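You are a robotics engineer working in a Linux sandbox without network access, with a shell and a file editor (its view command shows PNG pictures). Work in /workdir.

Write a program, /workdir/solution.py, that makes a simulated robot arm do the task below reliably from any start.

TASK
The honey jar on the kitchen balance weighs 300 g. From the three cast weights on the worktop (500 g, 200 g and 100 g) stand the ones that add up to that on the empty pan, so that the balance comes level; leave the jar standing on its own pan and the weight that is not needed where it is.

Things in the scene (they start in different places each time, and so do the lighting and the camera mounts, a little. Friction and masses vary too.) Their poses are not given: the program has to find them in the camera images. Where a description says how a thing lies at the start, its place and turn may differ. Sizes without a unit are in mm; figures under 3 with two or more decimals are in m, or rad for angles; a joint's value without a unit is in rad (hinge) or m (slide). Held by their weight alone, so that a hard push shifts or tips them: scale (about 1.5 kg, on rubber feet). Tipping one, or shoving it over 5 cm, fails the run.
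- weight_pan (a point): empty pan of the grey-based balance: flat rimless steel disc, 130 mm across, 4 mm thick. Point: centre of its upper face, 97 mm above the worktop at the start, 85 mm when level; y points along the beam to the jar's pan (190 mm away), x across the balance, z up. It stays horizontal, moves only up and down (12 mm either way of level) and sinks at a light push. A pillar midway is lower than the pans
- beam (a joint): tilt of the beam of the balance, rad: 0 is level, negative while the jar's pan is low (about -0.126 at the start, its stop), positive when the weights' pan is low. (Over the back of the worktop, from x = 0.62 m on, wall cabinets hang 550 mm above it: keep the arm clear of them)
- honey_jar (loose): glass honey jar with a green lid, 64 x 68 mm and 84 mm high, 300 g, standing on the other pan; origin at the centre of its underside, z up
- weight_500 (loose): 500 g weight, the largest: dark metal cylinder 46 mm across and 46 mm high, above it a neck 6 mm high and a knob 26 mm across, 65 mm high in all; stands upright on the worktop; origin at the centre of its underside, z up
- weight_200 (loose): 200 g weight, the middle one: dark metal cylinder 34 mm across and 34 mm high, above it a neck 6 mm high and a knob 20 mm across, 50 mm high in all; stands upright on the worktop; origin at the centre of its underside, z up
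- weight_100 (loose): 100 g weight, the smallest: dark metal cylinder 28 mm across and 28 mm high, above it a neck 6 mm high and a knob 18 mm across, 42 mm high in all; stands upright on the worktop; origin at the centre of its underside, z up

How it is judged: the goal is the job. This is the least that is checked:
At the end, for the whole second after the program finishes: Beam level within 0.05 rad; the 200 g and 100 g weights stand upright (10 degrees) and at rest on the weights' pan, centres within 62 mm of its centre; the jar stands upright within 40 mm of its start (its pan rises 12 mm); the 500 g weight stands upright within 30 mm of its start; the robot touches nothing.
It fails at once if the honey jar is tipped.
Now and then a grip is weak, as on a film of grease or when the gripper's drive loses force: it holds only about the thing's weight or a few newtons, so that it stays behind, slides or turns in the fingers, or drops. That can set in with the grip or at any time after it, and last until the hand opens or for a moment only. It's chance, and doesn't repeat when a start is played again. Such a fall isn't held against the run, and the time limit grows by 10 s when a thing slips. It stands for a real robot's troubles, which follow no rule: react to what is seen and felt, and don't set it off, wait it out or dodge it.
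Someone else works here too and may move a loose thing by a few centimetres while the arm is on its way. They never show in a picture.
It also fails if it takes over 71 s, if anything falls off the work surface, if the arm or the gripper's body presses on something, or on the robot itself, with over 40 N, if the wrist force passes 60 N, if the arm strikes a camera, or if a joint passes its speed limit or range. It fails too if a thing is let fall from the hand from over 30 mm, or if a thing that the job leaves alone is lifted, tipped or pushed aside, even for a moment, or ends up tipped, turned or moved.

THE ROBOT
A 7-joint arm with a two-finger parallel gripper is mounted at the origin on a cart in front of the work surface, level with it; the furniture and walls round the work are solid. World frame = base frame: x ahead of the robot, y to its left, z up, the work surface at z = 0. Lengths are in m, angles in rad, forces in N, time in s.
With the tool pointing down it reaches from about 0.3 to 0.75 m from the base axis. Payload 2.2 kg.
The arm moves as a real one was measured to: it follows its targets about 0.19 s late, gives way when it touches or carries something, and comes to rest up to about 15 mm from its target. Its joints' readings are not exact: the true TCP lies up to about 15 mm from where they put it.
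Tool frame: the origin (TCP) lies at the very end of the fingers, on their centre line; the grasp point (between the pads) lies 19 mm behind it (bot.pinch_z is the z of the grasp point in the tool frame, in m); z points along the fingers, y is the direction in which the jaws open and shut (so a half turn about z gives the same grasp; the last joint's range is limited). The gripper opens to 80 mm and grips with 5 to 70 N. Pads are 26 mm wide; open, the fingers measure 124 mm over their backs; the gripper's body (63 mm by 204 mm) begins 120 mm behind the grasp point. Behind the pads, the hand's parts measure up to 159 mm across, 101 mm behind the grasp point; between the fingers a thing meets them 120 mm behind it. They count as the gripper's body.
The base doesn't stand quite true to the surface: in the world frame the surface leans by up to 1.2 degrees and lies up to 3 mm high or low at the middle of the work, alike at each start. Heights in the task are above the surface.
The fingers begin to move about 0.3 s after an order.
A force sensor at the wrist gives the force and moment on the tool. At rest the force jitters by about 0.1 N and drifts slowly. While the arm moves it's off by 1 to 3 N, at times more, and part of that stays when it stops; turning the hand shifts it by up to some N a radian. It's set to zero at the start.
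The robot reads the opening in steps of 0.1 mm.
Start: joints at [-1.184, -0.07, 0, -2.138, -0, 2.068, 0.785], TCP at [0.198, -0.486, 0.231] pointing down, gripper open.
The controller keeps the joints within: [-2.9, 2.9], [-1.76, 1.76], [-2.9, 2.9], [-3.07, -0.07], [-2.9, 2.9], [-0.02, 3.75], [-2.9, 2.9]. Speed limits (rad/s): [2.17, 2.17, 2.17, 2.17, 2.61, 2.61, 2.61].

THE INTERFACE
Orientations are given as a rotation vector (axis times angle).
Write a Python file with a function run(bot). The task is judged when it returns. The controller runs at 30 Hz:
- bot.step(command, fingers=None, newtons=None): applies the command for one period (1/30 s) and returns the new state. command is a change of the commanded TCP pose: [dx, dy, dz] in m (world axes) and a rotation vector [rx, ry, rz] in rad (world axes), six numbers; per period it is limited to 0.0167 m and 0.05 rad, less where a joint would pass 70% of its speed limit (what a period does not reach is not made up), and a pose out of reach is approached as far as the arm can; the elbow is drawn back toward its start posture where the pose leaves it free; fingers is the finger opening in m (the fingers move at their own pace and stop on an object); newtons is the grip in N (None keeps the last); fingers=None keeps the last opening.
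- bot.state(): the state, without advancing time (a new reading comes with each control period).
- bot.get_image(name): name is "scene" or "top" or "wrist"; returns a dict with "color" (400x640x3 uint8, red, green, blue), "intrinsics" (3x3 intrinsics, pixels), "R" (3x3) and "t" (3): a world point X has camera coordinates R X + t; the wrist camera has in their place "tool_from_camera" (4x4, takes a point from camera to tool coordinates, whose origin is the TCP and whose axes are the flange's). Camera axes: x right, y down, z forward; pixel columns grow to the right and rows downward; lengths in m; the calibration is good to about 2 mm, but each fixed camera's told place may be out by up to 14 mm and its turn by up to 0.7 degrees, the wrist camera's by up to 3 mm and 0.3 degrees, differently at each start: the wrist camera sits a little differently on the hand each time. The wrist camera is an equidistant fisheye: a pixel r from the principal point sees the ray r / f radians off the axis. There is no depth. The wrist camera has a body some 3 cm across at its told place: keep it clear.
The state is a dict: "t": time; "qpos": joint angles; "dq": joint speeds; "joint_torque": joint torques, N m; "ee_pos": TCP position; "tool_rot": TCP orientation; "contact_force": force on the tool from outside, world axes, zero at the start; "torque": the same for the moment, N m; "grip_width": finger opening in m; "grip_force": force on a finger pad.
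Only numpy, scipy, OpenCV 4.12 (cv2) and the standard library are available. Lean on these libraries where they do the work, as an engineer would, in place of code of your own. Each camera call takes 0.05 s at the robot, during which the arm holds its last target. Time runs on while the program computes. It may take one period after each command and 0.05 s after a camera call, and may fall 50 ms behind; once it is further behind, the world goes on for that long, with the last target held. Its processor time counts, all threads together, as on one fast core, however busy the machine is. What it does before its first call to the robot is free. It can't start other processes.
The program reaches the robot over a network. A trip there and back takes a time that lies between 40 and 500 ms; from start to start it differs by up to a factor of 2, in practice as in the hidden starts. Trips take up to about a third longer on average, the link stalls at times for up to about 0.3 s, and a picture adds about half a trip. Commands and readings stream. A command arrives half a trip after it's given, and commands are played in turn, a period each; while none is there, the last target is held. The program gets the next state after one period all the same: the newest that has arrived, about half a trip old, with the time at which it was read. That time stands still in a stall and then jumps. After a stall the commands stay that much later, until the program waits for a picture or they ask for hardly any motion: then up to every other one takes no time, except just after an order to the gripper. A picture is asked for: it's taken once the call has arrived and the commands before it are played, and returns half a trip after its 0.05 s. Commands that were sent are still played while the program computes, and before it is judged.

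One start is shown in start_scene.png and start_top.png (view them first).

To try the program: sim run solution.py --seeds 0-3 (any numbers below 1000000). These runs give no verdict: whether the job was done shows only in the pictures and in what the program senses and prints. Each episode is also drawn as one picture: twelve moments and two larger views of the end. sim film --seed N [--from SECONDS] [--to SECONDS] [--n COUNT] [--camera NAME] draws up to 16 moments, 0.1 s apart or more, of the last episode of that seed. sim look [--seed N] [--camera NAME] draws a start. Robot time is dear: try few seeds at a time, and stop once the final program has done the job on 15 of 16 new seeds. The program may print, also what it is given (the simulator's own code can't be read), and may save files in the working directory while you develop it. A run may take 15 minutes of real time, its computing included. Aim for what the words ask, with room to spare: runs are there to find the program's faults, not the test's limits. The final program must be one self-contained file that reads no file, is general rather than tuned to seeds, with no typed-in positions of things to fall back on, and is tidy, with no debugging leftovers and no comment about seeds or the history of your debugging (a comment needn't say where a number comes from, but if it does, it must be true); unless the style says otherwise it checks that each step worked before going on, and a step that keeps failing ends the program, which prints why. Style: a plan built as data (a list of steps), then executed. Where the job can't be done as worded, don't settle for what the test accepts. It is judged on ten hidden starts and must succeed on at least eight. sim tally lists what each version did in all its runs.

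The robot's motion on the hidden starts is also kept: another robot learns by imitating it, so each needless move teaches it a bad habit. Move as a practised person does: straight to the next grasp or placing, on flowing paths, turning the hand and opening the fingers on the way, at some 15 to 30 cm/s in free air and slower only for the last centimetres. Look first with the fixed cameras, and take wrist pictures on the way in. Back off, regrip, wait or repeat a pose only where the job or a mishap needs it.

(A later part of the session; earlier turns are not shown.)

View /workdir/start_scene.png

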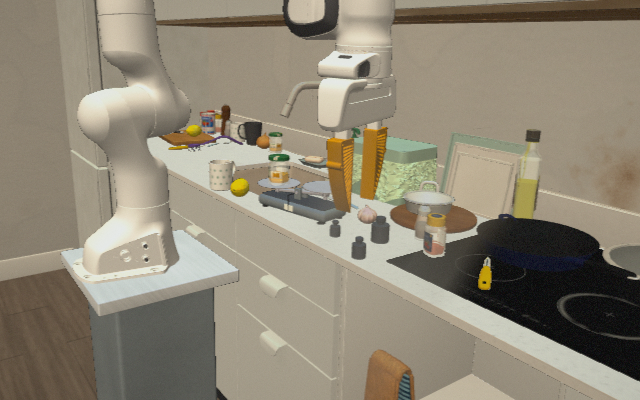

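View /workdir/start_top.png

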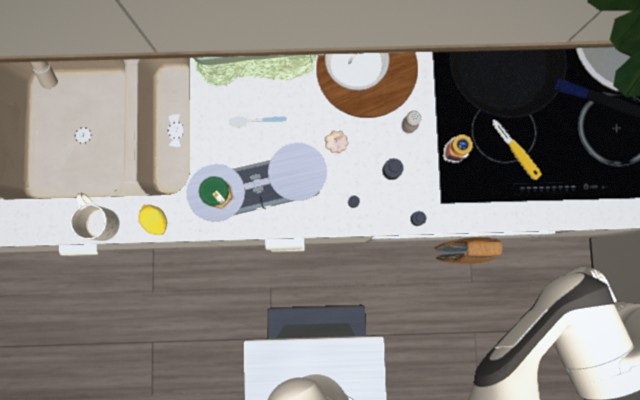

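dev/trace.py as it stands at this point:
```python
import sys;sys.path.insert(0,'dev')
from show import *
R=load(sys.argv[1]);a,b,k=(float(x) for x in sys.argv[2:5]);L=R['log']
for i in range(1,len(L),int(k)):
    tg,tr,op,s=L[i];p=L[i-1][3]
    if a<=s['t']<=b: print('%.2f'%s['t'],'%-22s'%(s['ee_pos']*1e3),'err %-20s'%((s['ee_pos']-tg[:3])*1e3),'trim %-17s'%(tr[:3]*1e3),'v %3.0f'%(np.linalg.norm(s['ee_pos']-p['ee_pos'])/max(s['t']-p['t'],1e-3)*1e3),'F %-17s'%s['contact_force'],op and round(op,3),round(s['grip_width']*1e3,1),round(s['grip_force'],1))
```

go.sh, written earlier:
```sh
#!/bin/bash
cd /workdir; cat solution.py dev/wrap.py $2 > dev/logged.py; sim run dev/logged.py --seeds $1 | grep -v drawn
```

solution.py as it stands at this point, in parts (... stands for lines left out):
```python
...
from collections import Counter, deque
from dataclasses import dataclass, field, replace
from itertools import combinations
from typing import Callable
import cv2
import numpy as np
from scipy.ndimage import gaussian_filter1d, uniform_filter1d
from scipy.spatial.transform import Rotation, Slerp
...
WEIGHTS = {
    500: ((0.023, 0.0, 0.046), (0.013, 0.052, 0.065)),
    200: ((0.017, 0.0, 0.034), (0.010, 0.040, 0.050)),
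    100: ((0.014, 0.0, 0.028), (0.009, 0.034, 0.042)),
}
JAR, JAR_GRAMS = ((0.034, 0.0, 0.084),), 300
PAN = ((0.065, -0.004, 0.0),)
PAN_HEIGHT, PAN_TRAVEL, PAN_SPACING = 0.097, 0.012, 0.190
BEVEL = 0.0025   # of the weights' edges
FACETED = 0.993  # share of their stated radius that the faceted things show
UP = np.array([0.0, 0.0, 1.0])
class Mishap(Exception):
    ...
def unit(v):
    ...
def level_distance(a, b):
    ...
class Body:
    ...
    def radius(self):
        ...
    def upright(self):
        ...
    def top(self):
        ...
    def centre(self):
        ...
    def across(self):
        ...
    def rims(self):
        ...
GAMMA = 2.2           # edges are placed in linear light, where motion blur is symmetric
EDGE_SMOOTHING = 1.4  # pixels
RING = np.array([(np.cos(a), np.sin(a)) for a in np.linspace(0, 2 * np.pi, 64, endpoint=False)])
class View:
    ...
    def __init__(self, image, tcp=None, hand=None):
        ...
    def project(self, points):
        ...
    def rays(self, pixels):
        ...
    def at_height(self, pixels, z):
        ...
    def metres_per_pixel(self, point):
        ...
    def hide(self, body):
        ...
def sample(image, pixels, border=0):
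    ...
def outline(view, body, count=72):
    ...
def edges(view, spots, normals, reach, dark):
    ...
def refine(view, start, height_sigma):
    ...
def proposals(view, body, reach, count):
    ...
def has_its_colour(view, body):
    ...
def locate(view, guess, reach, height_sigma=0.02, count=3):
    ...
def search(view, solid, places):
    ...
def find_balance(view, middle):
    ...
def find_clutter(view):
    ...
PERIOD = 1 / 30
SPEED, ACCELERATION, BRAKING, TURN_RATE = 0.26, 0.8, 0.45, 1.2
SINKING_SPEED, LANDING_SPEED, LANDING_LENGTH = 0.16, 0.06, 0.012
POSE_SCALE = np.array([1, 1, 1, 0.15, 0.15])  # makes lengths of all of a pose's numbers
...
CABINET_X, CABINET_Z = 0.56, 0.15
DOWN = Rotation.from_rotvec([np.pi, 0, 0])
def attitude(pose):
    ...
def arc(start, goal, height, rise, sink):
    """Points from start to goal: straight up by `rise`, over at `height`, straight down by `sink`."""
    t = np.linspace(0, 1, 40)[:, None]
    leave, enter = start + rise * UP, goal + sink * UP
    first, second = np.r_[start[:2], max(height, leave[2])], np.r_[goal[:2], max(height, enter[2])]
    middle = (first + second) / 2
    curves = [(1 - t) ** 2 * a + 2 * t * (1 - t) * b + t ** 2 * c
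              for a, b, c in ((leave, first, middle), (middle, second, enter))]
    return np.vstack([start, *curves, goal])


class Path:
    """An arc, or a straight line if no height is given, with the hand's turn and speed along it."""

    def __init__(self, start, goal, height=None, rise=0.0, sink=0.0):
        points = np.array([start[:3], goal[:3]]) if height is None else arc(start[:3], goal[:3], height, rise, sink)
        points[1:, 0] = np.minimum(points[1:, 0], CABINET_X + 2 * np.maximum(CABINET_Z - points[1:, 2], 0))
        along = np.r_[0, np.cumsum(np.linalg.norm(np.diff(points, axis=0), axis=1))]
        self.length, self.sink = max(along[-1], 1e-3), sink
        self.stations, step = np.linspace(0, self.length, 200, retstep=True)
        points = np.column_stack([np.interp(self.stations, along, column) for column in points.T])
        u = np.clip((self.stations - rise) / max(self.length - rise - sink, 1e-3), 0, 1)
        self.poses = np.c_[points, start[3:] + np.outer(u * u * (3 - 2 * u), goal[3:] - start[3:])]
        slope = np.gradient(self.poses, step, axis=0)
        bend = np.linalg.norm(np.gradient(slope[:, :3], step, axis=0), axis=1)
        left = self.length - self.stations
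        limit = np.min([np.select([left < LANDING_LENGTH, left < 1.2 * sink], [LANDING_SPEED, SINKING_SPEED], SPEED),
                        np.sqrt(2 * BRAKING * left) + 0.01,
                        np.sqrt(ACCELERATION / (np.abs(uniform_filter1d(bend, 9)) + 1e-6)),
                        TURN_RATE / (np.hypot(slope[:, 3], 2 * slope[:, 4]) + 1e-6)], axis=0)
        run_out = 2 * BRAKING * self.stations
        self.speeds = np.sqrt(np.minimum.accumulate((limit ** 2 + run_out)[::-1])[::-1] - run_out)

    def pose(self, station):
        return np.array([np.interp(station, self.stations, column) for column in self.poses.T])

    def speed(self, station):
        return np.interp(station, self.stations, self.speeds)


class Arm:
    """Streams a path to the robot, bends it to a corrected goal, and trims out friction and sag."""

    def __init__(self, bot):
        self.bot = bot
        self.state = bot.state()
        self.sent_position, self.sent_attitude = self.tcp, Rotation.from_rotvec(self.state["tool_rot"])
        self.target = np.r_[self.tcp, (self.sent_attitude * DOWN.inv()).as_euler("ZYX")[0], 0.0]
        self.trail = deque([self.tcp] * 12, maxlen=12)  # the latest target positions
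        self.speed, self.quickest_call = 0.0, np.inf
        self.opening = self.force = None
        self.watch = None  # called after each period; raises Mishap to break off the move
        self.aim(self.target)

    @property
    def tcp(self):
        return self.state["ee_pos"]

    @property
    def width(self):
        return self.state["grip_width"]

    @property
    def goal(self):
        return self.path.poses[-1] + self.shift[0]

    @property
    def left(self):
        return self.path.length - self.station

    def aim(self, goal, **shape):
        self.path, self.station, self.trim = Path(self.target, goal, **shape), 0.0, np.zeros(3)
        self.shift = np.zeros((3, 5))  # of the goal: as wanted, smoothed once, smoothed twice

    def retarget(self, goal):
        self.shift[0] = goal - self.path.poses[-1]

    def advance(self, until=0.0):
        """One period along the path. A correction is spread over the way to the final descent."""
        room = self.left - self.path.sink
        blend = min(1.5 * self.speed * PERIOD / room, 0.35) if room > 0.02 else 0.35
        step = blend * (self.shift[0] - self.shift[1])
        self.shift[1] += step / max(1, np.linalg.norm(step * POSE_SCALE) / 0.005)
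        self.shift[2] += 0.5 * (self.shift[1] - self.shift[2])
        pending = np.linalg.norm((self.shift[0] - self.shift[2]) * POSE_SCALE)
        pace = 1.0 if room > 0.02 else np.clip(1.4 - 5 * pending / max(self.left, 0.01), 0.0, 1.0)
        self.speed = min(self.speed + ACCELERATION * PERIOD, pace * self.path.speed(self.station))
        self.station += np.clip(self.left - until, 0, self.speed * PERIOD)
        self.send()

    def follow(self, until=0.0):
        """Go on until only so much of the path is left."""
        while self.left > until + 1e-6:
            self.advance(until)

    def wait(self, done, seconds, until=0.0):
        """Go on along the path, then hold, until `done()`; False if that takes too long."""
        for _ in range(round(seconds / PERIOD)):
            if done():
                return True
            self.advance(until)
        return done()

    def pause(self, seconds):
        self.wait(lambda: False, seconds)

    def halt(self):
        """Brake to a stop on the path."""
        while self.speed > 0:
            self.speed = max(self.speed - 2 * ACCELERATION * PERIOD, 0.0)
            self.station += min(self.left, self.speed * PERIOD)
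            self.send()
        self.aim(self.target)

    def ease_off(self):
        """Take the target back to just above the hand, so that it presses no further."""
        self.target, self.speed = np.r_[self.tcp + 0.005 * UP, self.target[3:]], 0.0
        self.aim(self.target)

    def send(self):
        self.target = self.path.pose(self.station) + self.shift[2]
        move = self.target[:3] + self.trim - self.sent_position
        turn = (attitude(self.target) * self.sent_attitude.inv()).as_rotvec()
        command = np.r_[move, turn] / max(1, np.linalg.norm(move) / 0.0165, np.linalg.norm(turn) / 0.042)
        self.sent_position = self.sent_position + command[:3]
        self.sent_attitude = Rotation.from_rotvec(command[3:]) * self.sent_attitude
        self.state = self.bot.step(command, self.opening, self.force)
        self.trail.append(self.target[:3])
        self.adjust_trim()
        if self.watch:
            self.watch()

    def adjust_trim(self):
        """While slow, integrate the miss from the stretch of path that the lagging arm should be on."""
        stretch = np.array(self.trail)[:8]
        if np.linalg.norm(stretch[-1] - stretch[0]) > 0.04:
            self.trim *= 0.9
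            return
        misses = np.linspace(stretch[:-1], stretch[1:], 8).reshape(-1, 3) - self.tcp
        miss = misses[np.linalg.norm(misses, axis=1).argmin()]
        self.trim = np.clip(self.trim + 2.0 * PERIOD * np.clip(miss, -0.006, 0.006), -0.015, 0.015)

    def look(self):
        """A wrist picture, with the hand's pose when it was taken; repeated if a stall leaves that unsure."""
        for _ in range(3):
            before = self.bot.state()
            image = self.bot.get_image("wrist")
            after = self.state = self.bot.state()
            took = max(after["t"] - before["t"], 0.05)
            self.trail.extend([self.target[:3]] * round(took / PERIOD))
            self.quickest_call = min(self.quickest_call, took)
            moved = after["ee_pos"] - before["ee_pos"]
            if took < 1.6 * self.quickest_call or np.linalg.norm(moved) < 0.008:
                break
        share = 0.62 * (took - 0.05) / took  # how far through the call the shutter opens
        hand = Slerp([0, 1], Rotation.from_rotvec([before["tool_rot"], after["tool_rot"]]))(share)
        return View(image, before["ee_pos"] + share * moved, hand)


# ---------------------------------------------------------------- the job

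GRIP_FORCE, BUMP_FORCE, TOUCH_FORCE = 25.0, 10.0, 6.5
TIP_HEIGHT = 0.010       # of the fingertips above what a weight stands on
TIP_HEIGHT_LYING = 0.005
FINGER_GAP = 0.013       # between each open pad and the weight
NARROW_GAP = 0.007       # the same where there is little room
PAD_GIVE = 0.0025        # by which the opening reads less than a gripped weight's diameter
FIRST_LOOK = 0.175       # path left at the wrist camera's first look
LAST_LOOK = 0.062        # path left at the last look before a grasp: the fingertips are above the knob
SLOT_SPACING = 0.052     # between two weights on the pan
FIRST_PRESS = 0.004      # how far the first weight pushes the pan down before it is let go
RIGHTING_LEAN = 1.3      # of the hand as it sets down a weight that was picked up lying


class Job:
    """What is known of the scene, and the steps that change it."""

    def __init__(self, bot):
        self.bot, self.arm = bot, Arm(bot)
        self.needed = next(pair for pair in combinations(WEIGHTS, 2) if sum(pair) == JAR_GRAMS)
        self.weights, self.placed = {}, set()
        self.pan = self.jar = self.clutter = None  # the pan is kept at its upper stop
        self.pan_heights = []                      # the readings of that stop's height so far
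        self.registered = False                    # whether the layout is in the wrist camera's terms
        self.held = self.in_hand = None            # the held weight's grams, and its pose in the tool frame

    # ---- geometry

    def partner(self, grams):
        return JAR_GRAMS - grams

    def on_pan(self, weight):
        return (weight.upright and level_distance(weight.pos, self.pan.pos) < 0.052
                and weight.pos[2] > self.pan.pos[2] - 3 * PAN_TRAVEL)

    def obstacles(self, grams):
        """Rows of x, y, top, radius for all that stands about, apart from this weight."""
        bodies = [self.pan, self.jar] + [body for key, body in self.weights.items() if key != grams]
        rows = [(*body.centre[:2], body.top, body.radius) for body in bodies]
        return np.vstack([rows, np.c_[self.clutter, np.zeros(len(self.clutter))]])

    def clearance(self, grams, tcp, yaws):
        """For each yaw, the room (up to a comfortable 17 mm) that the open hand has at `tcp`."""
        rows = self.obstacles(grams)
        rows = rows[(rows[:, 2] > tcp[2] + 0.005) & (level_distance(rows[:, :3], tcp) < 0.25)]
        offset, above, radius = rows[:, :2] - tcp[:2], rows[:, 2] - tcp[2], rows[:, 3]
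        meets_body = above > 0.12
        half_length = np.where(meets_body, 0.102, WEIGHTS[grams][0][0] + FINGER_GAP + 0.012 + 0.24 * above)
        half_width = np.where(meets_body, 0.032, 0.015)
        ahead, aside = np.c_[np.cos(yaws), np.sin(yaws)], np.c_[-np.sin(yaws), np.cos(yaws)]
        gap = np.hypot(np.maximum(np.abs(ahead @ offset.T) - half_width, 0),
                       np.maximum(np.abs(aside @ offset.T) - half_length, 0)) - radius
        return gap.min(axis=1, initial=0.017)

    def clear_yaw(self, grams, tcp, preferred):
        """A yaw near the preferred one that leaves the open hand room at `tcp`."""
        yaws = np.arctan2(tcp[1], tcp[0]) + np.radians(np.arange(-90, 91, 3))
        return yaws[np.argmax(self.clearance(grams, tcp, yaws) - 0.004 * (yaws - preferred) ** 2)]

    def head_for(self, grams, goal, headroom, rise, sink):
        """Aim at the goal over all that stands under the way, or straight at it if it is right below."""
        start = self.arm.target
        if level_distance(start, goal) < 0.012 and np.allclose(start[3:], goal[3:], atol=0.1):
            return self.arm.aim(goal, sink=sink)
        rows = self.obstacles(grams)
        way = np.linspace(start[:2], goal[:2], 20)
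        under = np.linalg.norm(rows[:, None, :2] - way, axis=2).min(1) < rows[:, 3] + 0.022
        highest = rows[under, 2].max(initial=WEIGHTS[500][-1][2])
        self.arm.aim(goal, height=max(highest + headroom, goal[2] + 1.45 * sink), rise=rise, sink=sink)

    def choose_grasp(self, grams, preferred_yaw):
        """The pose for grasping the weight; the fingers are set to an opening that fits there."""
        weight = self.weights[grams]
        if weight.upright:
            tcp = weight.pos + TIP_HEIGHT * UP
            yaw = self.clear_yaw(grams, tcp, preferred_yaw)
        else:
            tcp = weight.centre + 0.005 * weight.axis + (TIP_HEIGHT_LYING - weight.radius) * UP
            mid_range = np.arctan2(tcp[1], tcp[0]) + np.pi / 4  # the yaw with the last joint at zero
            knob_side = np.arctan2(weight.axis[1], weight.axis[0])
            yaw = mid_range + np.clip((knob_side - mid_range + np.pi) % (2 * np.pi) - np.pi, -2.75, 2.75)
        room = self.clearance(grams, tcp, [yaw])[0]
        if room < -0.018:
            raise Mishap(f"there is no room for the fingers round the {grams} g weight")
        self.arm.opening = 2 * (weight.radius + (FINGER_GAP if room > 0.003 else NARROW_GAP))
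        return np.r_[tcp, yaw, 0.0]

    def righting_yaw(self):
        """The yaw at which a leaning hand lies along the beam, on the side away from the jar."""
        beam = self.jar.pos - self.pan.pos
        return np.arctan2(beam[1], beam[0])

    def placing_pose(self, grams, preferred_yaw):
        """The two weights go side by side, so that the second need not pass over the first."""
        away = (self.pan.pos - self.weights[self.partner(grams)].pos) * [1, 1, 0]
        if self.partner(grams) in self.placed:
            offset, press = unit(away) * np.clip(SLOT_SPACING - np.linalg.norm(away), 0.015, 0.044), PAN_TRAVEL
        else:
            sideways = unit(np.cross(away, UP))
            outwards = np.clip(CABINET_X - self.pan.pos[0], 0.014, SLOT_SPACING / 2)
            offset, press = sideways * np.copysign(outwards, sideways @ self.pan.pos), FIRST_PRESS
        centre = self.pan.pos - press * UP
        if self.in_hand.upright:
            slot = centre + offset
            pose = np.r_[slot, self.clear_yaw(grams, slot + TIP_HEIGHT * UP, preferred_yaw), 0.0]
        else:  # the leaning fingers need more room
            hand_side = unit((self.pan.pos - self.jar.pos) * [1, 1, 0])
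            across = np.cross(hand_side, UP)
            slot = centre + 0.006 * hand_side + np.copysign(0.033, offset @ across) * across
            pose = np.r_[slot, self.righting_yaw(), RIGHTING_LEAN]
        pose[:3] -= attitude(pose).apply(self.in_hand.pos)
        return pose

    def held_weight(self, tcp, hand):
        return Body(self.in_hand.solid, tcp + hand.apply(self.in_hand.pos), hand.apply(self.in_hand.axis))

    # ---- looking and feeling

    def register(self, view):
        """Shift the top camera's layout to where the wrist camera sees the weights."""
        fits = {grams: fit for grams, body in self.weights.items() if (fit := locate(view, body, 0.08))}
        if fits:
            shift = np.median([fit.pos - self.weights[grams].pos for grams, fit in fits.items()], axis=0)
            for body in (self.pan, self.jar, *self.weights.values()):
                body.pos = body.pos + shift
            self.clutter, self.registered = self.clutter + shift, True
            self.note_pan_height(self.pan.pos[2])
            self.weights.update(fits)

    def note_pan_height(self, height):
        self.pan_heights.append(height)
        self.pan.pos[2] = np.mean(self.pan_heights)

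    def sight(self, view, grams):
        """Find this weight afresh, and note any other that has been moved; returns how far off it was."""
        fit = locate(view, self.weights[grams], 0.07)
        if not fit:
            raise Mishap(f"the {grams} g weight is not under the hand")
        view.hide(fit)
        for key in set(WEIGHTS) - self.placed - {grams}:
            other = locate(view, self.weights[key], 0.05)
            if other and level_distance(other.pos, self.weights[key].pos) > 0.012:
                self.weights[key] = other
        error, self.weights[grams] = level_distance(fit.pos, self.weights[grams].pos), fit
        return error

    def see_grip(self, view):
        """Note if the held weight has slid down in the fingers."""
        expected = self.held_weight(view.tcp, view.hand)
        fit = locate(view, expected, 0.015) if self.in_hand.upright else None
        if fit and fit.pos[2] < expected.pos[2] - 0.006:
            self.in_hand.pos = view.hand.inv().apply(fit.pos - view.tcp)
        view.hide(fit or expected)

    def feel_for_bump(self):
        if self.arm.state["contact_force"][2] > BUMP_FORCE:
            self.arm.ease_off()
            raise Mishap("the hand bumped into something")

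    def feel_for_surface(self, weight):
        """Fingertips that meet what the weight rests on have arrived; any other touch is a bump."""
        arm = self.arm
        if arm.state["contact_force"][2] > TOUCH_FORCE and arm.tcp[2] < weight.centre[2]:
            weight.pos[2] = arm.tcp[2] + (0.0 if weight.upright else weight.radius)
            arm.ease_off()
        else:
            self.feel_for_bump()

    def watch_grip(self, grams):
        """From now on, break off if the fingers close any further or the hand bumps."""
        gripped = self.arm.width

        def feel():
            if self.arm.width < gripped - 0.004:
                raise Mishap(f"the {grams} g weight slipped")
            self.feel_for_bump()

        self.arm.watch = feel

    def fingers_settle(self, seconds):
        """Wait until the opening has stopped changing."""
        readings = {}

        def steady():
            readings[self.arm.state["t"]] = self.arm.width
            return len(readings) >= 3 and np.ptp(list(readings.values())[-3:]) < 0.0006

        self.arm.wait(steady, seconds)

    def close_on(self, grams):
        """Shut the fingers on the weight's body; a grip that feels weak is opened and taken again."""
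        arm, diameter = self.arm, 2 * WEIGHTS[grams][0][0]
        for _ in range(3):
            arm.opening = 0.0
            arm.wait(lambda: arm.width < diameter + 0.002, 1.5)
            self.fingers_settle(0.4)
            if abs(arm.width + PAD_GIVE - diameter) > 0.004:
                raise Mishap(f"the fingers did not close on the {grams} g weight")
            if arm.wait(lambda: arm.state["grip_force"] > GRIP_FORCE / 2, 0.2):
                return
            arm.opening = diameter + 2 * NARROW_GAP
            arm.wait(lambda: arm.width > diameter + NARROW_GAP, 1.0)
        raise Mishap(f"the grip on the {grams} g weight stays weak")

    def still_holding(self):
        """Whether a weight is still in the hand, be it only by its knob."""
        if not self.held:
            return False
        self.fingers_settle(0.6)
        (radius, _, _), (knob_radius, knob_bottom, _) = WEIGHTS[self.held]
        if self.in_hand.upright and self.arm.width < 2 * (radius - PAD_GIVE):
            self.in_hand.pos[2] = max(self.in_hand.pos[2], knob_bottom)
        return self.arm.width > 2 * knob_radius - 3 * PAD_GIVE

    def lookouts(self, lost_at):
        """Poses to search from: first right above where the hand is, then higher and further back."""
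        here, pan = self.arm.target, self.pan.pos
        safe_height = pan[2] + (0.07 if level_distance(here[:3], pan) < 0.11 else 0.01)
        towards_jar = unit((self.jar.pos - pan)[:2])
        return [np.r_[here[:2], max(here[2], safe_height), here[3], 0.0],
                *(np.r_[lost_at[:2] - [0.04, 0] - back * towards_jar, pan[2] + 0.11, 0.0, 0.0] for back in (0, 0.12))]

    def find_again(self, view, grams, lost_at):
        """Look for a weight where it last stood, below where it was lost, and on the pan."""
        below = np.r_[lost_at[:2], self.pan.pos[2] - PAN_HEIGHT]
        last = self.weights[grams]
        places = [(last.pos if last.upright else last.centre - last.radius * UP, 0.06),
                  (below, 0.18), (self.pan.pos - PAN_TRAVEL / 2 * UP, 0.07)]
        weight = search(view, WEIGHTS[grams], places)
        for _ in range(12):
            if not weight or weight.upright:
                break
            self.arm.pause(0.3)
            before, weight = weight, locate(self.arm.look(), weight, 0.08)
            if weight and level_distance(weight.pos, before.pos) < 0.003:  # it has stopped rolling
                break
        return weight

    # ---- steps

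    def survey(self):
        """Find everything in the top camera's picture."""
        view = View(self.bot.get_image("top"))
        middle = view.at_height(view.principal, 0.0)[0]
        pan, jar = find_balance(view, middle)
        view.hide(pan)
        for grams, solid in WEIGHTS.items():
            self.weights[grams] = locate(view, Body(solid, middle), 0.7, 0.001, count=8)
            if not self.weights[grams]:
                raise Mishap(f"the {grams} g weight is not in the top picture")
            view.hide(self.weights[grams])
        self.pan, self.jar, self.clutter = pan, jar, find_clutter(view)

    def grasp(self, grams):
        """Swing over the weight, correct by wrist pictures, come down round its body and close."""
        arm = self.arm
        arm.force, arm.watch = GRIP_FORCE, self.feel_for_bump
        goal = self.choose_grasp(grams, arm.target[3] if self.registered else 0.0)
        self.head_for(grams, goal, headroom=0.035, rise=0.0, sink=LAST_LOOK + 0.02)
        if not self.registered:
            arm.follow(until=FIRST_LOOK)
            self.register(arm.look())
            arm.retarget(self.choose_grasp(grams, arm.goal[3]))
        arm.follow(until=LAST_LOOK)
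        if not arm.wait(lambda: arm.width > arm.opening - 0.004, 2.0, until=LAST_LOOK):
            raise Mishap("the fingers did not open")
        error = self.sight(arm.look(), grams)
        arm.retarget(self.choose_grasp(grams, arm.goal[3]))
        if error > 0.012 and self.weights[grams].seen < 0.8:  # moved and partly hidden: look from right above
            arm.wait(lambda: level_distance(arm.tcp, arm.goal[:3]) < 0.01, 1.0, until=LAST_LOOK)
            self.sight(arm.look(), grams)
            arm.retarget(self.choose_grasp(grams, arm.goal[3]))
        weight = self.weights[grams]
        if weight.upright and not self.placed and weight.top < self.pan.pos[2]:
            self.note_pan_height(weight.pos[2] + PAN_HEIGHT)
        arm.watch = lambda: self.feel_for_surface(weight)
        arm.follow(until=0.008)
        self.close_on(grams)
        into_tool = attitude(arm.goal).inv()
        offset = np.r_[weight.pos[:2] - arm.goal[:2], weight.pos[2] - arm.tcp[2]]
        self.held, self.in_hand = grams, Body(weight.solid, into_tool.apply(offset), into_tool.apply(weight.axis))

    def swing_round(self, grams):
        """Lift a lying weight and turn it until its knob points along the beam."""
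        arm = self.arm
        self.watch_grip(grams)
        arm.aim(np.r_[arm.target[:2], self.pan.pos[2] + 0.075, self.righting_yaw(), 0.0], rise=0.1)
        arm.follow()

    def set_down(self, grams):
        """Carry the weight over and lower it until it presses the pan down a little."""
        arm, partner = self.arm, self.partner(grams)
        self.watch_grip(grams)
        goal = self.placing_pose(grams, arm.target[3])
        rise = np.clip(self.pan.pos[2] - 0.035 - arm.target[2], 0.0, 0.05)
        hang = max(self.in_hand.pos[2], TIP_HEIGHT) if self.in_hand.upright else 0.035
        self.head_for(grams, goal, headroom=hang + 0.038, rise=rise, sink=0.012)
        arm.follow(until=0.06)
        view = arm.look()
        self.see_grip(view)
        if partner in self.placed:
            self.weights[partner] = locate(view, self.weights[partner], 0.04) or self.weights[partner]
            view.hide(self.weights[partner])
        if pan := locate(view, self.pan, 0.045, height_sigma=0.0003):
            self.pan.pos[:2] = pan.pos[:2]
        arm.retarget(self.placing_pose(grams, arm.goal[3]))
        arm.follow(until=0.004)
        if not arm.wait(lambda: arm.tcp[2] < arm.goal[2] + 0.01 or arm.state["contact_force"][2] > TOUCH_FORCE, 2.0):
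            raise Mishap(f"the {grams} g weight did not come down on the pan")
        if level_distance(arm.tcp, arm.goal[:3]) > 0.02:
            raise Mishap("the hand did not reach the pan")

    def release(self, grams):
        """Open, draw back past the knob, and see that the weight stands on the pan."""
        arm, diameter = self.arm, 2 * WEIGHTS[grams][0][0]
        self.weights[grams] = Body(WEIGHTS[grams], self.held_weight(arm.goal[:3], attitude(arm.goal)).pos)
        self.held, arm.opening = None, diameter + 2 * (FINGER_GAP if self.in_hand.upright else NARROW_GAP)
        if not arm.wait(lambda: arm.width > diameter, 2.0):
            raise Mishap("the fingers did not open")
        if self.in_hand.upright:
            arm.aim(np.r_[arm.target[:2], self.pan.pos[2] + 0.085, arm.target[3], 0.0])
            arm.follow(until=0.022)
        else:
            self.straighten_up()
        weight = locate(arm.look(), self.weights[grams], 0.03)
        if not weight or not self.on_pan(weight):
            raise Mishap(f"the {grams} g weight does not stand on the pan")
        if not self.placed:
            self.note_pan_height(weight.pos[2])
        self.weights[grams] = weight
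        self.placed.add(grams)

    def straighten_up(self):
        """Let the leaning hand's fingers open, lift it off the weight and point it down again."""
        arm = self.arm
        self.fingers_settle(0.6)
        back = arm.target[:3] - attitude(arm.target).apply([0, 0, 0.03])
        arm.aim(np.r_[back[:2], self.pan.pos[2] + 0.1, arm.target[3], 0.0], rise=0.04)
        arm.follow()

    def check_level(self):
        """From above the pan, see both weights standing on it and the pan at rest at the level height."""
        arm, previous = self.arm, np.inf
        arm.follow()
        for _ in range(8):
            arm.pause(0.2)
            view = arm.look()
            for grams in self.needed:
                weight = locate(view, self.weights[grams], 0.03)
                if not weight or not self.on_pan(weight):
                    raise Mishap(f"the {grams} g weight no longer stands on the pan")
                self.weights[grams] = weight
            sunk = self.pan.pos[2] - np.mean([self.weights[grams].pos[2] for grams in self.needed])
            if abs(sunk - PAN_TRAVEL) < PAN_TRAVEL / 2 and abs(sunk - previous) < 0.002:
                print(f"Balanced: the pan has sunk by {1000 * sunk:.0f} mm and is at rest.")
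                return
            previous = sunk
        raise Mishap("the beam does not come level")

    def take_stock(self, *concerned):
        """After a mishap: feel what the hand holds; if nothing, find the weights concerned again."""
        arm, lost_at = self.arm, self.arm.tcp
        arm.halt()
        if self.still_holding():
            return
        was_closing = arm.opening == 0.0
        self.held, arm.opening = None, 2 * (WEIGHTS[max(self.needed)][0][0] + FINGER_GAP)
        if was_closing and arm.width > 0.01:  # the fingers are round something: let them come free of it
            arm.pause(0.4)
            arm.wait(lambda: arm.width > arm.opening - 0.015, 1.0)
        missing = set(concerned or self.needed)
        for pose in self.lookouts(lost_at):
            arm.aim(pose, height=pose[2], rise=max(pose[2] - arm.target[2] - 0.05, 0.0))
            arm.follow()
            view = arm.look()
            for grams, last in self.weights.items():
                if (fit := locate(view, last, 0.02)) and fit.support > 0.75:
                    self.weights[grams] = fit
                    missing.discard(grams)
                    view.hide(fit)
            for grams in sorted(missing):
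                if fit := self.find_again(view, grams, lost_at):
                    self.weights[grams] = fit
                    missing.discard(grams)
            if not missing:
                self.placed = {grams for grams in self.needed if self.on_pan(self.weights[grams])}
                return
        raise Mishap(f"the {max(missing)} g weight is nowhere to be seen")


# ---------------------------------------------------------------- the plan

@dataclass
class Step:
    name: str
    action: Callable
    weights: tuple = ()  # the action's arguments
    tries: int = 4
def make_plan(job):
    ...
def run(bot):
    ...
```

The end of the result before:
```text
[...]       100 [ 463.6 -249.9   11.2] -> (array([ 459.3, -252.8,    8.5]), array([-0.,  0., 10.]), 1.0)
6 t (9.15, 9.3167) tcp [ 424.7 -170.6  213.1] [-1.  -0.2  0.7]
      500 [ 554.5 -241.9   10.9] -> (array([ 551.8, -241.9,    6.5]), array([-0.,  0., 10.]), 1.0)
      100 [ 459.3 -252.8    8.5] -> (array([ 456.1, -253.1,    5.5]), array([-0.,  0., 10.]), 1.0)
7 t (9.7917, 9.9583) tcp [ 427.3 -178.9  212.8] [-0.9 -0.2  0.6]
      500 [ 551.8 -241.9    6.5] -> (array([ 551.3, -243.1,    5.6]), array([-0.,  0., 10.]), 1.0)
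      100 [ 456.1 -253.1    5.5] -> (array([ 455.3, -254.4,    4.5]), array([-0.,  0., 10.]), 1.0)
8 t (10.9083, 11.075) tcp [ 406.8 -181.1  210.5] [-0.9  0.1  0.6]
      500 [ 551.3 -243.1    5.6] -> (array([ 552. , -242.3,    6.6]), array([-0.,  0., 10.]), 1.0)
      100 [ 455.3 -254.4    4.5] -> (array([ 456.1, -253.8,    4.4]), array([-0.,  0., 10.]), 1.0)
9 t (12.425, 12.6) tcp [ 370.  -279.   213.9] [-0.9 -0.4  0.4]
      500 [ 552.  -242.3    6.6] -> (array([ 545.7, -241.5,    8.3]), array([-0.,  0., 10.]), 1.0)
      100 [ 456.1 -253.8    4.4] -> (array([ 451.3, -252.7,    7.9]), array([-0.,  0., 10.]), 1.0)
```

```bash
cd /workdir && python3 dev/trace.py 21480082 17.6 18.6 1; echo; python3 dev/trace.py 21480082 20.85 21.8 1; python3 - <<'E'
import pickle,glob,numpy as np,os
for f in sorted(glob.glob('data/r_*.pkl'),key=os.path.getmtime):
    try: L=pickle.load(open(f,'rb'))['log']
    except Exception as e: print(f,e); continue
    out=[];cur=[]
    for tg,tr,op,s in L:
        if op==0.0 and (cur or s['grip_force']>20): cur.append((s['grip_force'],s['grip_width']))
        elif cur: out.append(np.array(cur));cur=[]
    print(f[7:-4],[ '%.1f/%.1f-%.1f'%(c[:,0].min(),c[:,1].min()*1e3,c[:,1].max()*1e3) for c in out])
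E
```

```text
17.60 [ 466.5 -135.6   15.5] err [-2.4  0.7 -0.3]     trim [6.7 3.2 0.9]     v  10 F [-0.1 -0.1 -0.5]  0.0 34.1 0.0
17.63 [ 466.9 -135.7   15.7] err [-2.1  0.6 -0.1]     trim [6.8 3.2 0.9]     v  10 F [-0.1  0.  -0.3]  0.0 30.8 0.0
17.67 [ 467.1 -135.7   15.9] err [-1.8  0.6  0. ]     trim [6.9 3.2 0.9]     v  10 F [-0.3  0.4 -0.2]  0.0 27.5 0.5
17.70 [ 467.4 -135.7   16. ] err [-1.6  0.6  0.1]     trim [7.  3.1 0.9]     v   8 F [-0.  -0.1 -1. ]  0.0 24.3 19.8
17.73 [ 467.4 -135.6   16. ] err [-1.5  0.7  0.2]     trim [7.1 3.1 0.9]     v   3 F [ 0.  -0.  -1.1]  0.0 23.5 25.0
17.77 [ 467.5 -135.5   16. ] err [-1.4  0.7  0.2]     trim [7.2 3.  0.9]     v   3 F [-0.  -0.1 -1.1]  0.0 23.5 25.0
17.80 [ 467.5 -135.5   16. ] err [-1.4  0.8  0.2]     trim [7.3 3.  0.9]     v   3 F [ 0.   0.  -1.1]  0.0 23.5 25.0
17.83 [ 467.6 -135.4   16. ] err [-1.4  0.9 -1. ]     trim [ 0.1 -0.1 -0. ]  v   3 F [-0.1 -0.  -1.1]  0.0 23.5 25.0
17.87 [ 467.6 -135.3   16.1] err [-1.3  1.  -3.1]     trim [ 0.2 -0.1 -0. ]  v   2 F [ 0.  -0.1 -1. ]  0.0 23.7 20.3
17.90 [ 467.7 -135.3   16.1] err [-1.2  1.  -6.1]     trim [ 0.3 -0.2 -0. ]  v   3 F [-0.1 -0.4 -0.5]  0.0 24.5 14.4
17.93 [ 467.8 -135.3   16.2] err [-1.1  1.  -9.9]     trim [ 0.3 -0.3 -0.1]  v   4 F [ 0.  -0.2 -0.8]  0.0 24.7 13.2
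17.97 [ 467.9 -135.3   16.2] err [ -1.    1.  -14.6]  trim [ 0.4 -0.3 -0.1]  v   4 F [ 0.1 -0.3 -0.9]  0.0 24.7 12.9
18.00 [ 467.9 -135.3   16.2] err [ -1.    1.  -20.3]  trim [ 0.5 -0.4 -0.1]  v   0 F [-0.1 -0.1 -0.8]  0.0 24.7 12.9
18.03 [ 467.9 -135.3   16.2] err [ -1.    1.  -26.9]  trim [ 0.5 -0.5 -0.1]  v   2 F [-0.3  0.1 -1. ]  0.0 24.7 12.9
18.07 [ 467.9 -135.4   16.2] err [ -1.    0.8 -34.3]  trim [ 0.6 -0.5 -0.1]  v   3 F [-0.1  0.2 -0.8]  0.0 24.7 12.9
18.10 [ 467.9 -135.5   16.2] err [ -1.    0.7 -42.6]  trim [ 0.7 -0.6 -0.1]  v   4 F [ 0.  -0.2 -1.1]  0.0 24.7 12.9
18.13 [ 468.  -135.7   16.5] err [ -0.9   0.6 -51. ]  trim [ 0.7 -0.6 -0.1]  v  10 F [-0.5  0.4 -1.6]  0.0 24.7 12.9
18.17 [ 468.4 -135.9   17.2] err [ -0.6  -0.  -59. ]  trim [ 0.8 -0.6 -0.1]  v  24 F [-0.5 -0.1 -1.9]  0.0 24.7 12.9
18.20 [ 469.1 -136.3   18.5] err [ -0.   -1.4 -66.3]  trim [ 0.7 -0.6 -0.1]  v  47 F [-0.6  0.5 -2.5]  0.0 24.6 12.8
18.23 [ 469.9 -136.6   20.7] err [  0.5  -3.3 -72.6]  trim [ 0.7 -0.6 -0.1]  v  70 F [-0.2 -0.4 -3. ]  0.0 24.4 12.8
18.27 [ 470.4 -136.8   23.8] err [  0.6  -6.1 -77.8]  trim [ 0.6 -0.5 -0.1]  v  95 F [ 0.3  0.  -3. ]  0.0 24.0 12.8
18.30 [ 470.9 -137.    28. ] err [  0.5  -9.5 -81.2]  trim [ 0.6 -0.5 -0. ]  v 127 F [ 0.2  0.  -3.8]  0.0 22.7 12.8
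18.33 [ 471.4 -137.2   33.4] err [  0.3 -13.5 -82.6]  trim [ 0.5 -0.4 -0. ]  v 163 F [-0.8  0.3 -2.4]  0.0 18.0 0.3
18.37 [ 472.1 -137.3   40.1] err [  0.5 -17.1 -80.9]  trim [ 0.4 -0.4 -0. ]  v 200 F [-1.   1.  -3.6]  0.0 12.9 12.7
18.40 [ 472.9 -137.4   47.6] err [  0.8 -20.1 -76.6]  trim [ 0.4 -0.4 -0. ]  v 229 F [-1.1 -0.1 -2. ]  0.0 8.6 0.0
18.43 [ 473.8 -137.5   56.2] err [  1.4 -21.9 -70. ]  trim [ 0.4 -0.3 -0. ]  v 258 F [-0.6  0.7 -0.4]  0.0 4.3 0.0
18.47 [ 474.7 -137.5   65.4] err [  2.2 -22.5 -61.3]  trim [ 0.3 -0.3 -0. ]  v 277 F [ 0.1 -0.8 -0.2]  0.0 2.1 0.0
18.50 [ 475.5 -137.1   74.9] err [  3.  -22.  -51.7]  trim [ 0.3 -0.3 -0. ]  v 288 F [ 1.  -1.4 -0.2]  0.0 1.0 0.0
18.53 [ 476.4 -136.    84.6] err [  3.9 -21.  -42.1]  trim [0. 0. 0.]        v 292 F [ 0.7 -0.6  0.9]  0.0 0.6 0.0
18.57 [ 477.2 -134.4   93.9] err [  4.7 -19.3 -32.8]  trim [0. 0. 0.]        v 284 F [ 0.1 -0.4  1.8]  0.0 0.5 0.0
18.60 [ 477.9 -132.3  102.4] err [  5.4 -17.2 -24.3]  trim [-0.4  0.1  0. ]  v 265 F [0.2 0.3 1. ]     0.06 0.5 0.0

20.85 [ 473.2 -137.2   19.9] err [-0.5 -2.1  1.5]     trim [ 7.9 -0.8  1.3]  v  18 F [ 0.2 -0.5 -0.2]  0.0 30.8 0.0
20.88 [ 473.7 -137.2   20.1] err [-0.1 -2.2  1.8]     trim [ 7.9 -0.7  1.2]  v  16 F [-0.2 -1.3 -0.5]  0.0 27.5 0.8
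20.92 [ 474.  -137.3   20.3] err [ 0.2 -2.3  2. ]     trim [ 7.9 -0.5  1.1]  v  11 F [ 0.6 -0.7 -0.9]  0.0 24.3 15.1
20.95 [ 474.1 -137.4   20.3] err [ 0.4 -2.3  2. ]     trim [ 7.8 -0.3  0.9]  v   5 F [ 0.1 -0.4 -0.9]  0.0 22.7 25.0
20.98 [ 474.2 -137.4   20.3] err [ 0.4 -2.3  1.9]     trim [ 7.8 -0.2  0.8]  v   2 F [ 0.1 -0.5 -0.9]  0.0 22.7 25.0
21.02 [ 474.2 -137.4   20.1] err [ 0.4 -2.3  1.8]     trim [ 7.8 -0.   0.7]  v   3 F [-0.2 -0.2  0.3]  0.0 22.7 25.0
21.05 [ 474.2 -137.4   20.1] err [ 0.5 -2.3  0.6]     trim [-0.   0.2 -0.1]  v   2 F [ 0.  -0.2  0.1]  0.0 22.7 25.0
21.08 [ 474.4 -137.3   20.1] err [ 0.6 -2.2 -1.5]     trim [-0.1  0.3 -0.2]  v   4 F [-0.2 -0.3  0. ]  0.0 22.7 25.0
21.12 [ 474.4 -137.3   20.1] err [ 0.6 -2.2 -4.5]     trim [-0.1  0.4 -0.4]  v   1 F [-0.2 -0.2 -0.2]  0.0 25.0 7.6
21.15 [ 474.4 -137.2   20.2] err [ 0.7 -2.2 -8.4]     trim [-0.2  0.6 -0.5]  v   2 F [-0.2 -0.2 -0.3]  0.0 25.9 4.0
21.18 [ 474.4 -137.2   20.2] err [  0.7  -2.1 -13.2]  trim [-0.2  0.7 -0.5]  v   1 F [ 0.  -0.5 -0.2]  0.0 26.1 3.4
21.22 [ 474.4 -137.2   20.2] err [  0.7  -2.1 -18.8]  trim [-0.2  0.9 -0.5]  v   1 F [ 0.4 -0.2 -0.1]  0.0 26.2 3.3
21.25 [ 474.3 -137.2   20.1] err [  0.6  -2.1 -25.4]  trim [-0.3  1.  -0.5]  v   3 F [ 0.2 -0.5 -0.1]  0.0 26.2 3.3
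21.28 [ 474.3 -137.2   20.1] err [  0.6  -2.1 -32.9]  trim [-0.3  1.2 -0.5]  v   1 F [ 0.  -0.3 -0.1]  0.0 26.2 3.2
21.32 [ 474.4 -137.2   20.2] err [  0.6  -2.1 -41.2]  trim [-0.4  1.3 -0.5]  v   1 F [ 0.  -0.3 -0.7]  0.0 26.2 3.2
21.35 [ 474.5 -137.2   20.4] err [  0.7  -2.2 -49.6]  trim [-0.4  1.4 -0.5]  v   8 F [-0.3 -0.1 -1.2]  0.0 26.2 3.2
21.38 [ 474.9 -137.3   21.1] err [  1.1  -2.7 -57.6]  trim [-0.5  1.6 -0.5]  v  25 F [-0.3  0.  -1.4]  0.0 26.1 3.2
21.42 [ 475.6 -137.5   22.3] err [  1.6  -4.  -64.9]  trim [-0.6  1.7 -0.5]  v  44 F [-0.5 -0.1 -1.4]  0.0 26.0 3.2
21.45 [ 476.2 -137.7   24.4] err [  1.9  -6.  -71.3]  trim [-0.8  1.9 -0.5]  v  66 F [-0.2 -0.3 -1.5]  0.0 25.8 3.2
21.48 [ 476.5 -137.7   27.4] err [  1.8  -8.6 -76.5]  trim [-0.7  1.7 -0.4]  v  90 F [ 0.2  0.2 -1.6]  0.0 25.3 3.2
21.52 [ 476.6 -137.7   31.5] err [  1.5 -12.  -79.9]  trim [-0.6  1.6 -0.4]  v 123 F [ 0.3 -1.5 -1.9]  0.0 23.5 2.1
21.55 [ 476.7 -137.7   36.8] err [  1.  -16.  -81.4]  trim [-0.6  1.4 -0.4]  v 159 F [ 0.1 -1.1 -1.3]  0.0 16.8 0.9
21.58 [ 476.9 -137.6   43.2] err [  0.7 -19.5 -79.8]  trim [-0.5  1.3 -0.3]  v 193 F [ 1.  -0.2 -1.3]  0.0 14.8 3.1
21.62 [ 477.2 -137.5   50.7] err [  0.6 -22.2 -75.5]  trim [-0.5  1.1 -0.3]  v 225 F [-0.4 -0.6 -2. ]  0.0 9.2 0.0
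21.65 [ 477.7 -137.2   59.1] err [  0.9 -23.6 -68.9]  trim [-0.4  1.  -0.3]  v 252 F [ 0.3 -2.  -1.6]  0.0 4.5 0.0
21.68 [ 478.2 -136.6   68.1] err [  1.3 -23.6 -60.5]  trim [-0.4  0.9 -0.2]  v 270 F [ 0.4 -1.9 -2. ]  0.0 2.3 0.0
21.72 [ 478.9 -135.5   77.4] err [  1.9 -22.5 -51.1]  trim [-0.3  0.8 -0.2]  v 283 F [-0.2 -1.3 -0.8]  0.0 1.1 0.0
21.75 [ 479.6 -133.9   86.9] err [  2.6 -20.9 -41.6]  trim [0. 0. 0.]        v 288 F [-0.5 -0.7 -1.4]  0.0 0.6 0.0
21.78 [ 480.3 -131.8   96. ] err [  3.4 -18.7 -32.5]  trim [0. 0. 0.]        v 283 F [0.1 0.1 0.2]     0.0 0.5 0.0
19831111 []
19854694 ['24.9/31.4-31.4', '25.0/25.2-25.2']
19856574 ['25.0/31.3-31.3', '24.9/25.3-25.3']
19859643 ['25.0/31.3-31.3', '25.0/25.3-25.3']
20011298 ['24.9/31.4-31.4', '24.9/25.3-25.4']
20013630 ['24.9/31.5-31.5', '25.0/25.2-25.2']
20014792 ['24.9/31.6-31.6', '24.9/25.4-25.4']
20289450 ['24.9/31.5-31.5', '25.0/25.2-25.2']
20289895 ['24.9/31.4-31.4', '25.0/25.3-25.3']
20290319 ['24.9/31.4-31.5', '25.0/25.2-25.2']
20290594 ['25.0/31.3-31.3', '25.0/25.3-25.3']
20395216 ['0.0/31.1-35.9', '25.0/25.3-25.3']
20530379 ['0.0/0.5-35.9', '25.0/31.3-31.3', '0.0/0.5-29.9', '25.0/25.0-25.0']
20692832 ['0.0/0.5-35.9', '25.0/30.3-30.5', '0.0/0.5-29.9', '22.4/23.7-24.3']
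20744742 ['0.0/0.5-35.9']
20770511 ['0.0/0.5-35.9', '24.8/31.5-31.5', '0.0/0.5-29.9', '2.9/23.1-26.8']
20772862 ['24.9/31.8-31.8', '0.0/13.9-29.9']
21179377 ['24.9/31.4-31.4', '25.0/22.7-24.7']
21180381 ['24.9/31.4-31.5', '25.0/25.1-25.1']
21182735 ['24.9/31.3-31.3', '25.0/24.7-24.7']
21189169 ['21.0/30.2-31.4', '25.0/23.7-23.7']
21217684 ['23.9/31.2-31.2', '25.0/24.7-24.7']
21218218 ['24.9/31.3-31.3', '25.0/24.9-24.9']
21220141 ['17.8/30.3-31.6', '22.2/23.7-24.3']
21224759 ['24.8/31.5-31.5', '25.0/24.9-24.9']
21407445 ['25.0/31.2-31.2', '25.0/24.6-24.6']
21407994 ['24.9/31.4-31.4', '25.0/25.1-25.1']
21480082 ['0.0/0.5-35.9', '24.9/31.5-31.5', '0.0/0.5-29.9', '0.0/0.5-24.7', '0.0/0.5-26.2', '25.0/22.8-22.9']
21509085 ['0.0/0.5-35.9']
```

```bash
cd /workdir && python3 - <<'E'
import pickle,numpy as np
for n in ['21220141','21189169','20770511','21179377','20692832']:
    L=pickle.load(open(f'data/r_{n}.pkl','rb'))['log']
    print(n);seen=False
    for tg,tr,op,s in L:
        if op!=0.0: seen=False;continue
        if s['grip_force']>20 and not seen: seen=True;t0=s['t'];z0=tg[2];k=0
        if seen and 0.5<s['grip_force']<24.5 and k<14:
            k+=1;print('   t %.2f (+%.2f) lift %.0f lean %.1f F %.1f w %.1f'%(s['t'],s['t']-t0,(tg[2]-z0)*1e3,tg[4],s['grip_force'],s['grip_width']*1e3),s['contact_force'].round(1))
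E
```

```text
21220141
   t 5.18 (+1.13) lift 131 lean 0.0 F 19.8 w 31.0 [-0.7 -1.3 -1.6]
   t 5.22 (+1.17) lift 130 lean 0.0 F 18.2 w 31.1 [ 0.2 -0.8 -0.8]
   t 5.25 (+1.20) lift 129 lean 0.0 F 17.8 w 31.1 [ 0.8 -0.1 -0.2]
   t 10.31 (+0.00) lift 0 lean 0.0 F 22.2 w 24.3 [-0.3 -0.2 -1.5]
21189169
   t 5.92 (+2.18) lift 92 lean 0.0 F 21.0 w 30.6 [-0.6  0.5 -2.1]
20770511
   t 4.71 (+0.83) lift 133 lean 0.0 F 7.8 w 32.3 [-0.  -1.5 -1.3]
   t 22.06 (+1.23) lift 135 lean 0.0 F 13.6 w 25.1 [ 1.4  0.5 -0.5]
   t 22.09 (+1.27) lift 135 lean 0.0 F 2.1 w 27.1 [ 0.3  1.  -1.1]
   t 27.76 (+0.17) lift 6 lean 0.0 F 10.2 w 25.0 [-0.7  0.5  1.2]
   t 27.79 (+0.20) lift 10 lean 0.0 F 4.1 w 26.3 [-0.5  0.5  0.4]
   t 27.82 (+0.23) lift 15 lean 0.0 F 3.2 w 26.7 [-0.2  0.4  0.7]
   t 27.86 (+0.27) lift 21 lean 0.0 F 3.0 w 26.7 [-0.2 -0.   0.5]
   t 27.89 (+0.30) lift 27 lean 0.0 F 3.0 w 26.8 [-0.6 -0.1  0.4]
   t 27.93 (+0.33) lift 35 lean 0.0 F 2.9 w 26.8 [-0.9 -0.2  0.2]
   t 27.96 (+0.37) lift 43 lean 0.0 F 2.9 w 26.8 [-0.9 -0.  -0.2]
   t 27.99 (+0.40) lift 51 lean 0.0 F 2.9 w 26.8 [-0.7  0.1 -0.8]
   t 28.02 (+0.43) lift 59 lean 0.0 F 2.9 w 26.8 [-0.9  0.2 -1.2]
   t 28.06 (+0.47) lift 66 lean 0.0 F 13.2 w 25.0 [-0.1 -0.  -2.3]
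21179377
20692832
   t 3.57 (+0.17) lift 6 lean 0.0 F 8.3 w 32.1 [0.1 0.4 0.8]
   t 3.60 (+0.20) lift 10 lean 0.0 F 5.8 w 32.5 [0.1 0.5 0.7]
   t 3.63 (+0.23) lift 15 lean 0.0 F 5.3 w 32.7 [ 0.5 -0.2  0.7]
   t 3.67 (+0.27) lift 21 lean 0.0 F 5.1 w 32.7 [ 0.3 -0.6  0.7]
   t 3.70 (+0.30) lift 27 lean 0.0 F 5.1 w 32.7 [-0.1 -0.5  0.7]
   t 3.73 (+0.33) lift 35 lean 0.0 F 5.1 w 32.7 [-0.  -0.3 -0.4]
   t 3.77 (+0.37) lift 43 lean 0.0 F 5.1 w 32.7 [-0.  -0.3 -0.3]
   t 3.80 (+0.40) lift 52 lean 0.0 F 5.1 w 32.7 [-0.3 -0.4 -0.5]
   t 3.83 (+0.43) lift 60 lean 0.0 F 4.2 w 32.8 [ 0.1 -0.3 -0.9]
   t 12.61 (+0.00) lift 0 lean 0.0 F 22.7 w 24.3 [-0.4  0.1 -0.9]
   t 13.04 (+0.43) lift 60 lean 0.0 F 21.3 w 24.1 [-0.9 -0.1 -2.9]
   t 13.07 (+0.47) lift 69 lean 0.0 F 7.4 w 25.7 [ 0.6  0.4 -2.7]
   t 16.02 (+0.00) lift 0 lean 0.0 F 22.4 w 24.3 [-0.1 -0.6 -0.5]
```

```bash
cd /workdir && cp solution.py dev/sol_v12.py && python3 - <<'E'
s=open('solution.py').read()
def rep(a,b):
    global s
    assert s.count(a)==1,a
    s=s.replace(a,b)
rep('''GRIP_FORCE, BUMP_FORCE, TOUCH_FORCE = 25.0, 10.0, 6.5
TIP_HEIGHT = 0.010 ''','''GRIP_FORCE, WEAK_GRIP, BUMP_FORCE, TOUCH_FORCE = 25.0, 18.0, 10.0, 6.5
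TIP_HEIGHT = 0.008 ''')
rep('''        self.held = self.in_hand = None            # the held weight's grams, and its pose in the tool frame
''','''        self.held = self.in_hand = None            # the held weight's grams, and its pose in the tool frame
        self.picked_at = None                      # the hand's pose when it closed on that weight
''')
rep('''    def watch_grip(self, grams):
        """From now on, break off if the fingers close any further or the hand bumps."""
        gripped = self.arm.width

        def feel():
            if self.arm.width < gripped - 0.004:
                raise Mishap(f"the {grams} g weight slipped")
''','''    def weak_at_lift_off(self):
        """Whether the grip has faded while the weight is still close enough to be put back."""
        return self.arm.state["grip_force"] < WEAK_GRIP and self.arm.target[2] < self.picked_at[2] + 0.018

    def watch_grip(self, grams):
        """From now on, break off if the grip fades at lift-off, the fingers close further or the hand bumps."""
        gripped = self.arm.width

        def feel():
            if self.weak_at_lift_off():
                raise Mishap(f"the grip on the {grams} g weight is weak")
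            if self.arm.width < gripped - 0.004:
                raise Mishap(f"the {grams} g weight slipped")
''')
a=s.index('    def close_on(self, grams):');b=s.index('    def still_holding(self):')
s=s[:a]+'''    def close_on(self, grams):
        """Shut the fingers, and see from their opening that they hold the weight's body."""
        arm, diameter = self.arm, 2 * WEIGHTS[grams][0][0]
        arm.opening = 0.0
        arm.wait(lambda: arm.width < diameter + 0.002, 1.5)
        self.fingers_settle(0.8)
        if abs(arm.width + PAD_GIVE - diameter) > 0.005:
            raise Mishap(f"the fingers did not close on the {grams} g weight")

    def put_back(self):
        """Lower the weight the little way it has risen and let go, so that it can be gripped afresh."""
        arm = self.arm
        arm.halt()
        self.held, arm.opening = None, 2 * (self.in_hand.radius + NARROW_GAP)
        arm.aim(self.picked_at)
        arm.follow()

'''+s[b:]
rep('''        self.held, self.in_hand = grams, Body(weight.solid, into_tool.apply(offset), into_tool.apply(weight.axis))
''','''        self.in_hand = Body(weight.solid, into_tool.apply(offset), into_tool.apply(weight.axis))
        self.held, self.picked_at = grams, arm.goal
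''')
rep('''        arm, lost_at = self.arm, self.arm.tcp
        arm.halt()
''','''        arm, lost_at = self.arm, self.arm.tcp
        if self.held and self.weak_at_lift_off():
            return self.put_back()
        arm.halt()
''')
rep("    tries: int = 4","    tries: int = 5")
open('solution.py','w').write(s)
E
cat > dev/weak.py <<'E'
# cut the grip force shortly after given closings, until the hand opens
_st = dict(n=0, k=0, prev=None)
def _step(s, c, f, n):
    if f == 0.0 and _st['prev'] != 0.0: _st['n'] += 1; _st['k'] = 0
    _st['prev'] = f
    if f == 0.0 and _st['n'] in (1, 3):
        _st['k'] += 1
        if _st['k'] > 19: n = 5.0
    return s.b.step(c, f, n)
_Bot.step = _step
E
dev/go.sh 26-27 dev/weak.py
```

```text
seed 26: ran (21.41 s, 0.28 s of it while the program computed)
  peaks (forces smoothed over 0.04 s; joint_speed as a share of its limit): {'wrist_N': 4.66, 'joint_speed': 0.56}
  printed:
    set down 200 g: the grip on the 200 g weight is weak
    set down 100 g: the grip on the 100 g weight is weak
    grasp 100 g: the 100 g weight is not under the hand
    Balanced: the pan has sunk by 10 mm and is at rest.
    log 21710407
seed 27: ran (18.24 s, 0.12 s of it while the program computed)
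  peaks (forces smoothed over 0.04 s; joint_speed as a share of its limit): {'wrist_N': 3.84, 'joint_speed': 0.53}; upsets: ['weight_200 was moved 32 mm at 1.3 s']
  printed:
    set down 200 g: the grip on the 200 g weight is weak
    set down 100 g: the grip on the 100 g weight is weak
    Balanced: the pan has sunk by 8 mm and is at rest.
    log 21701384
2 run
```

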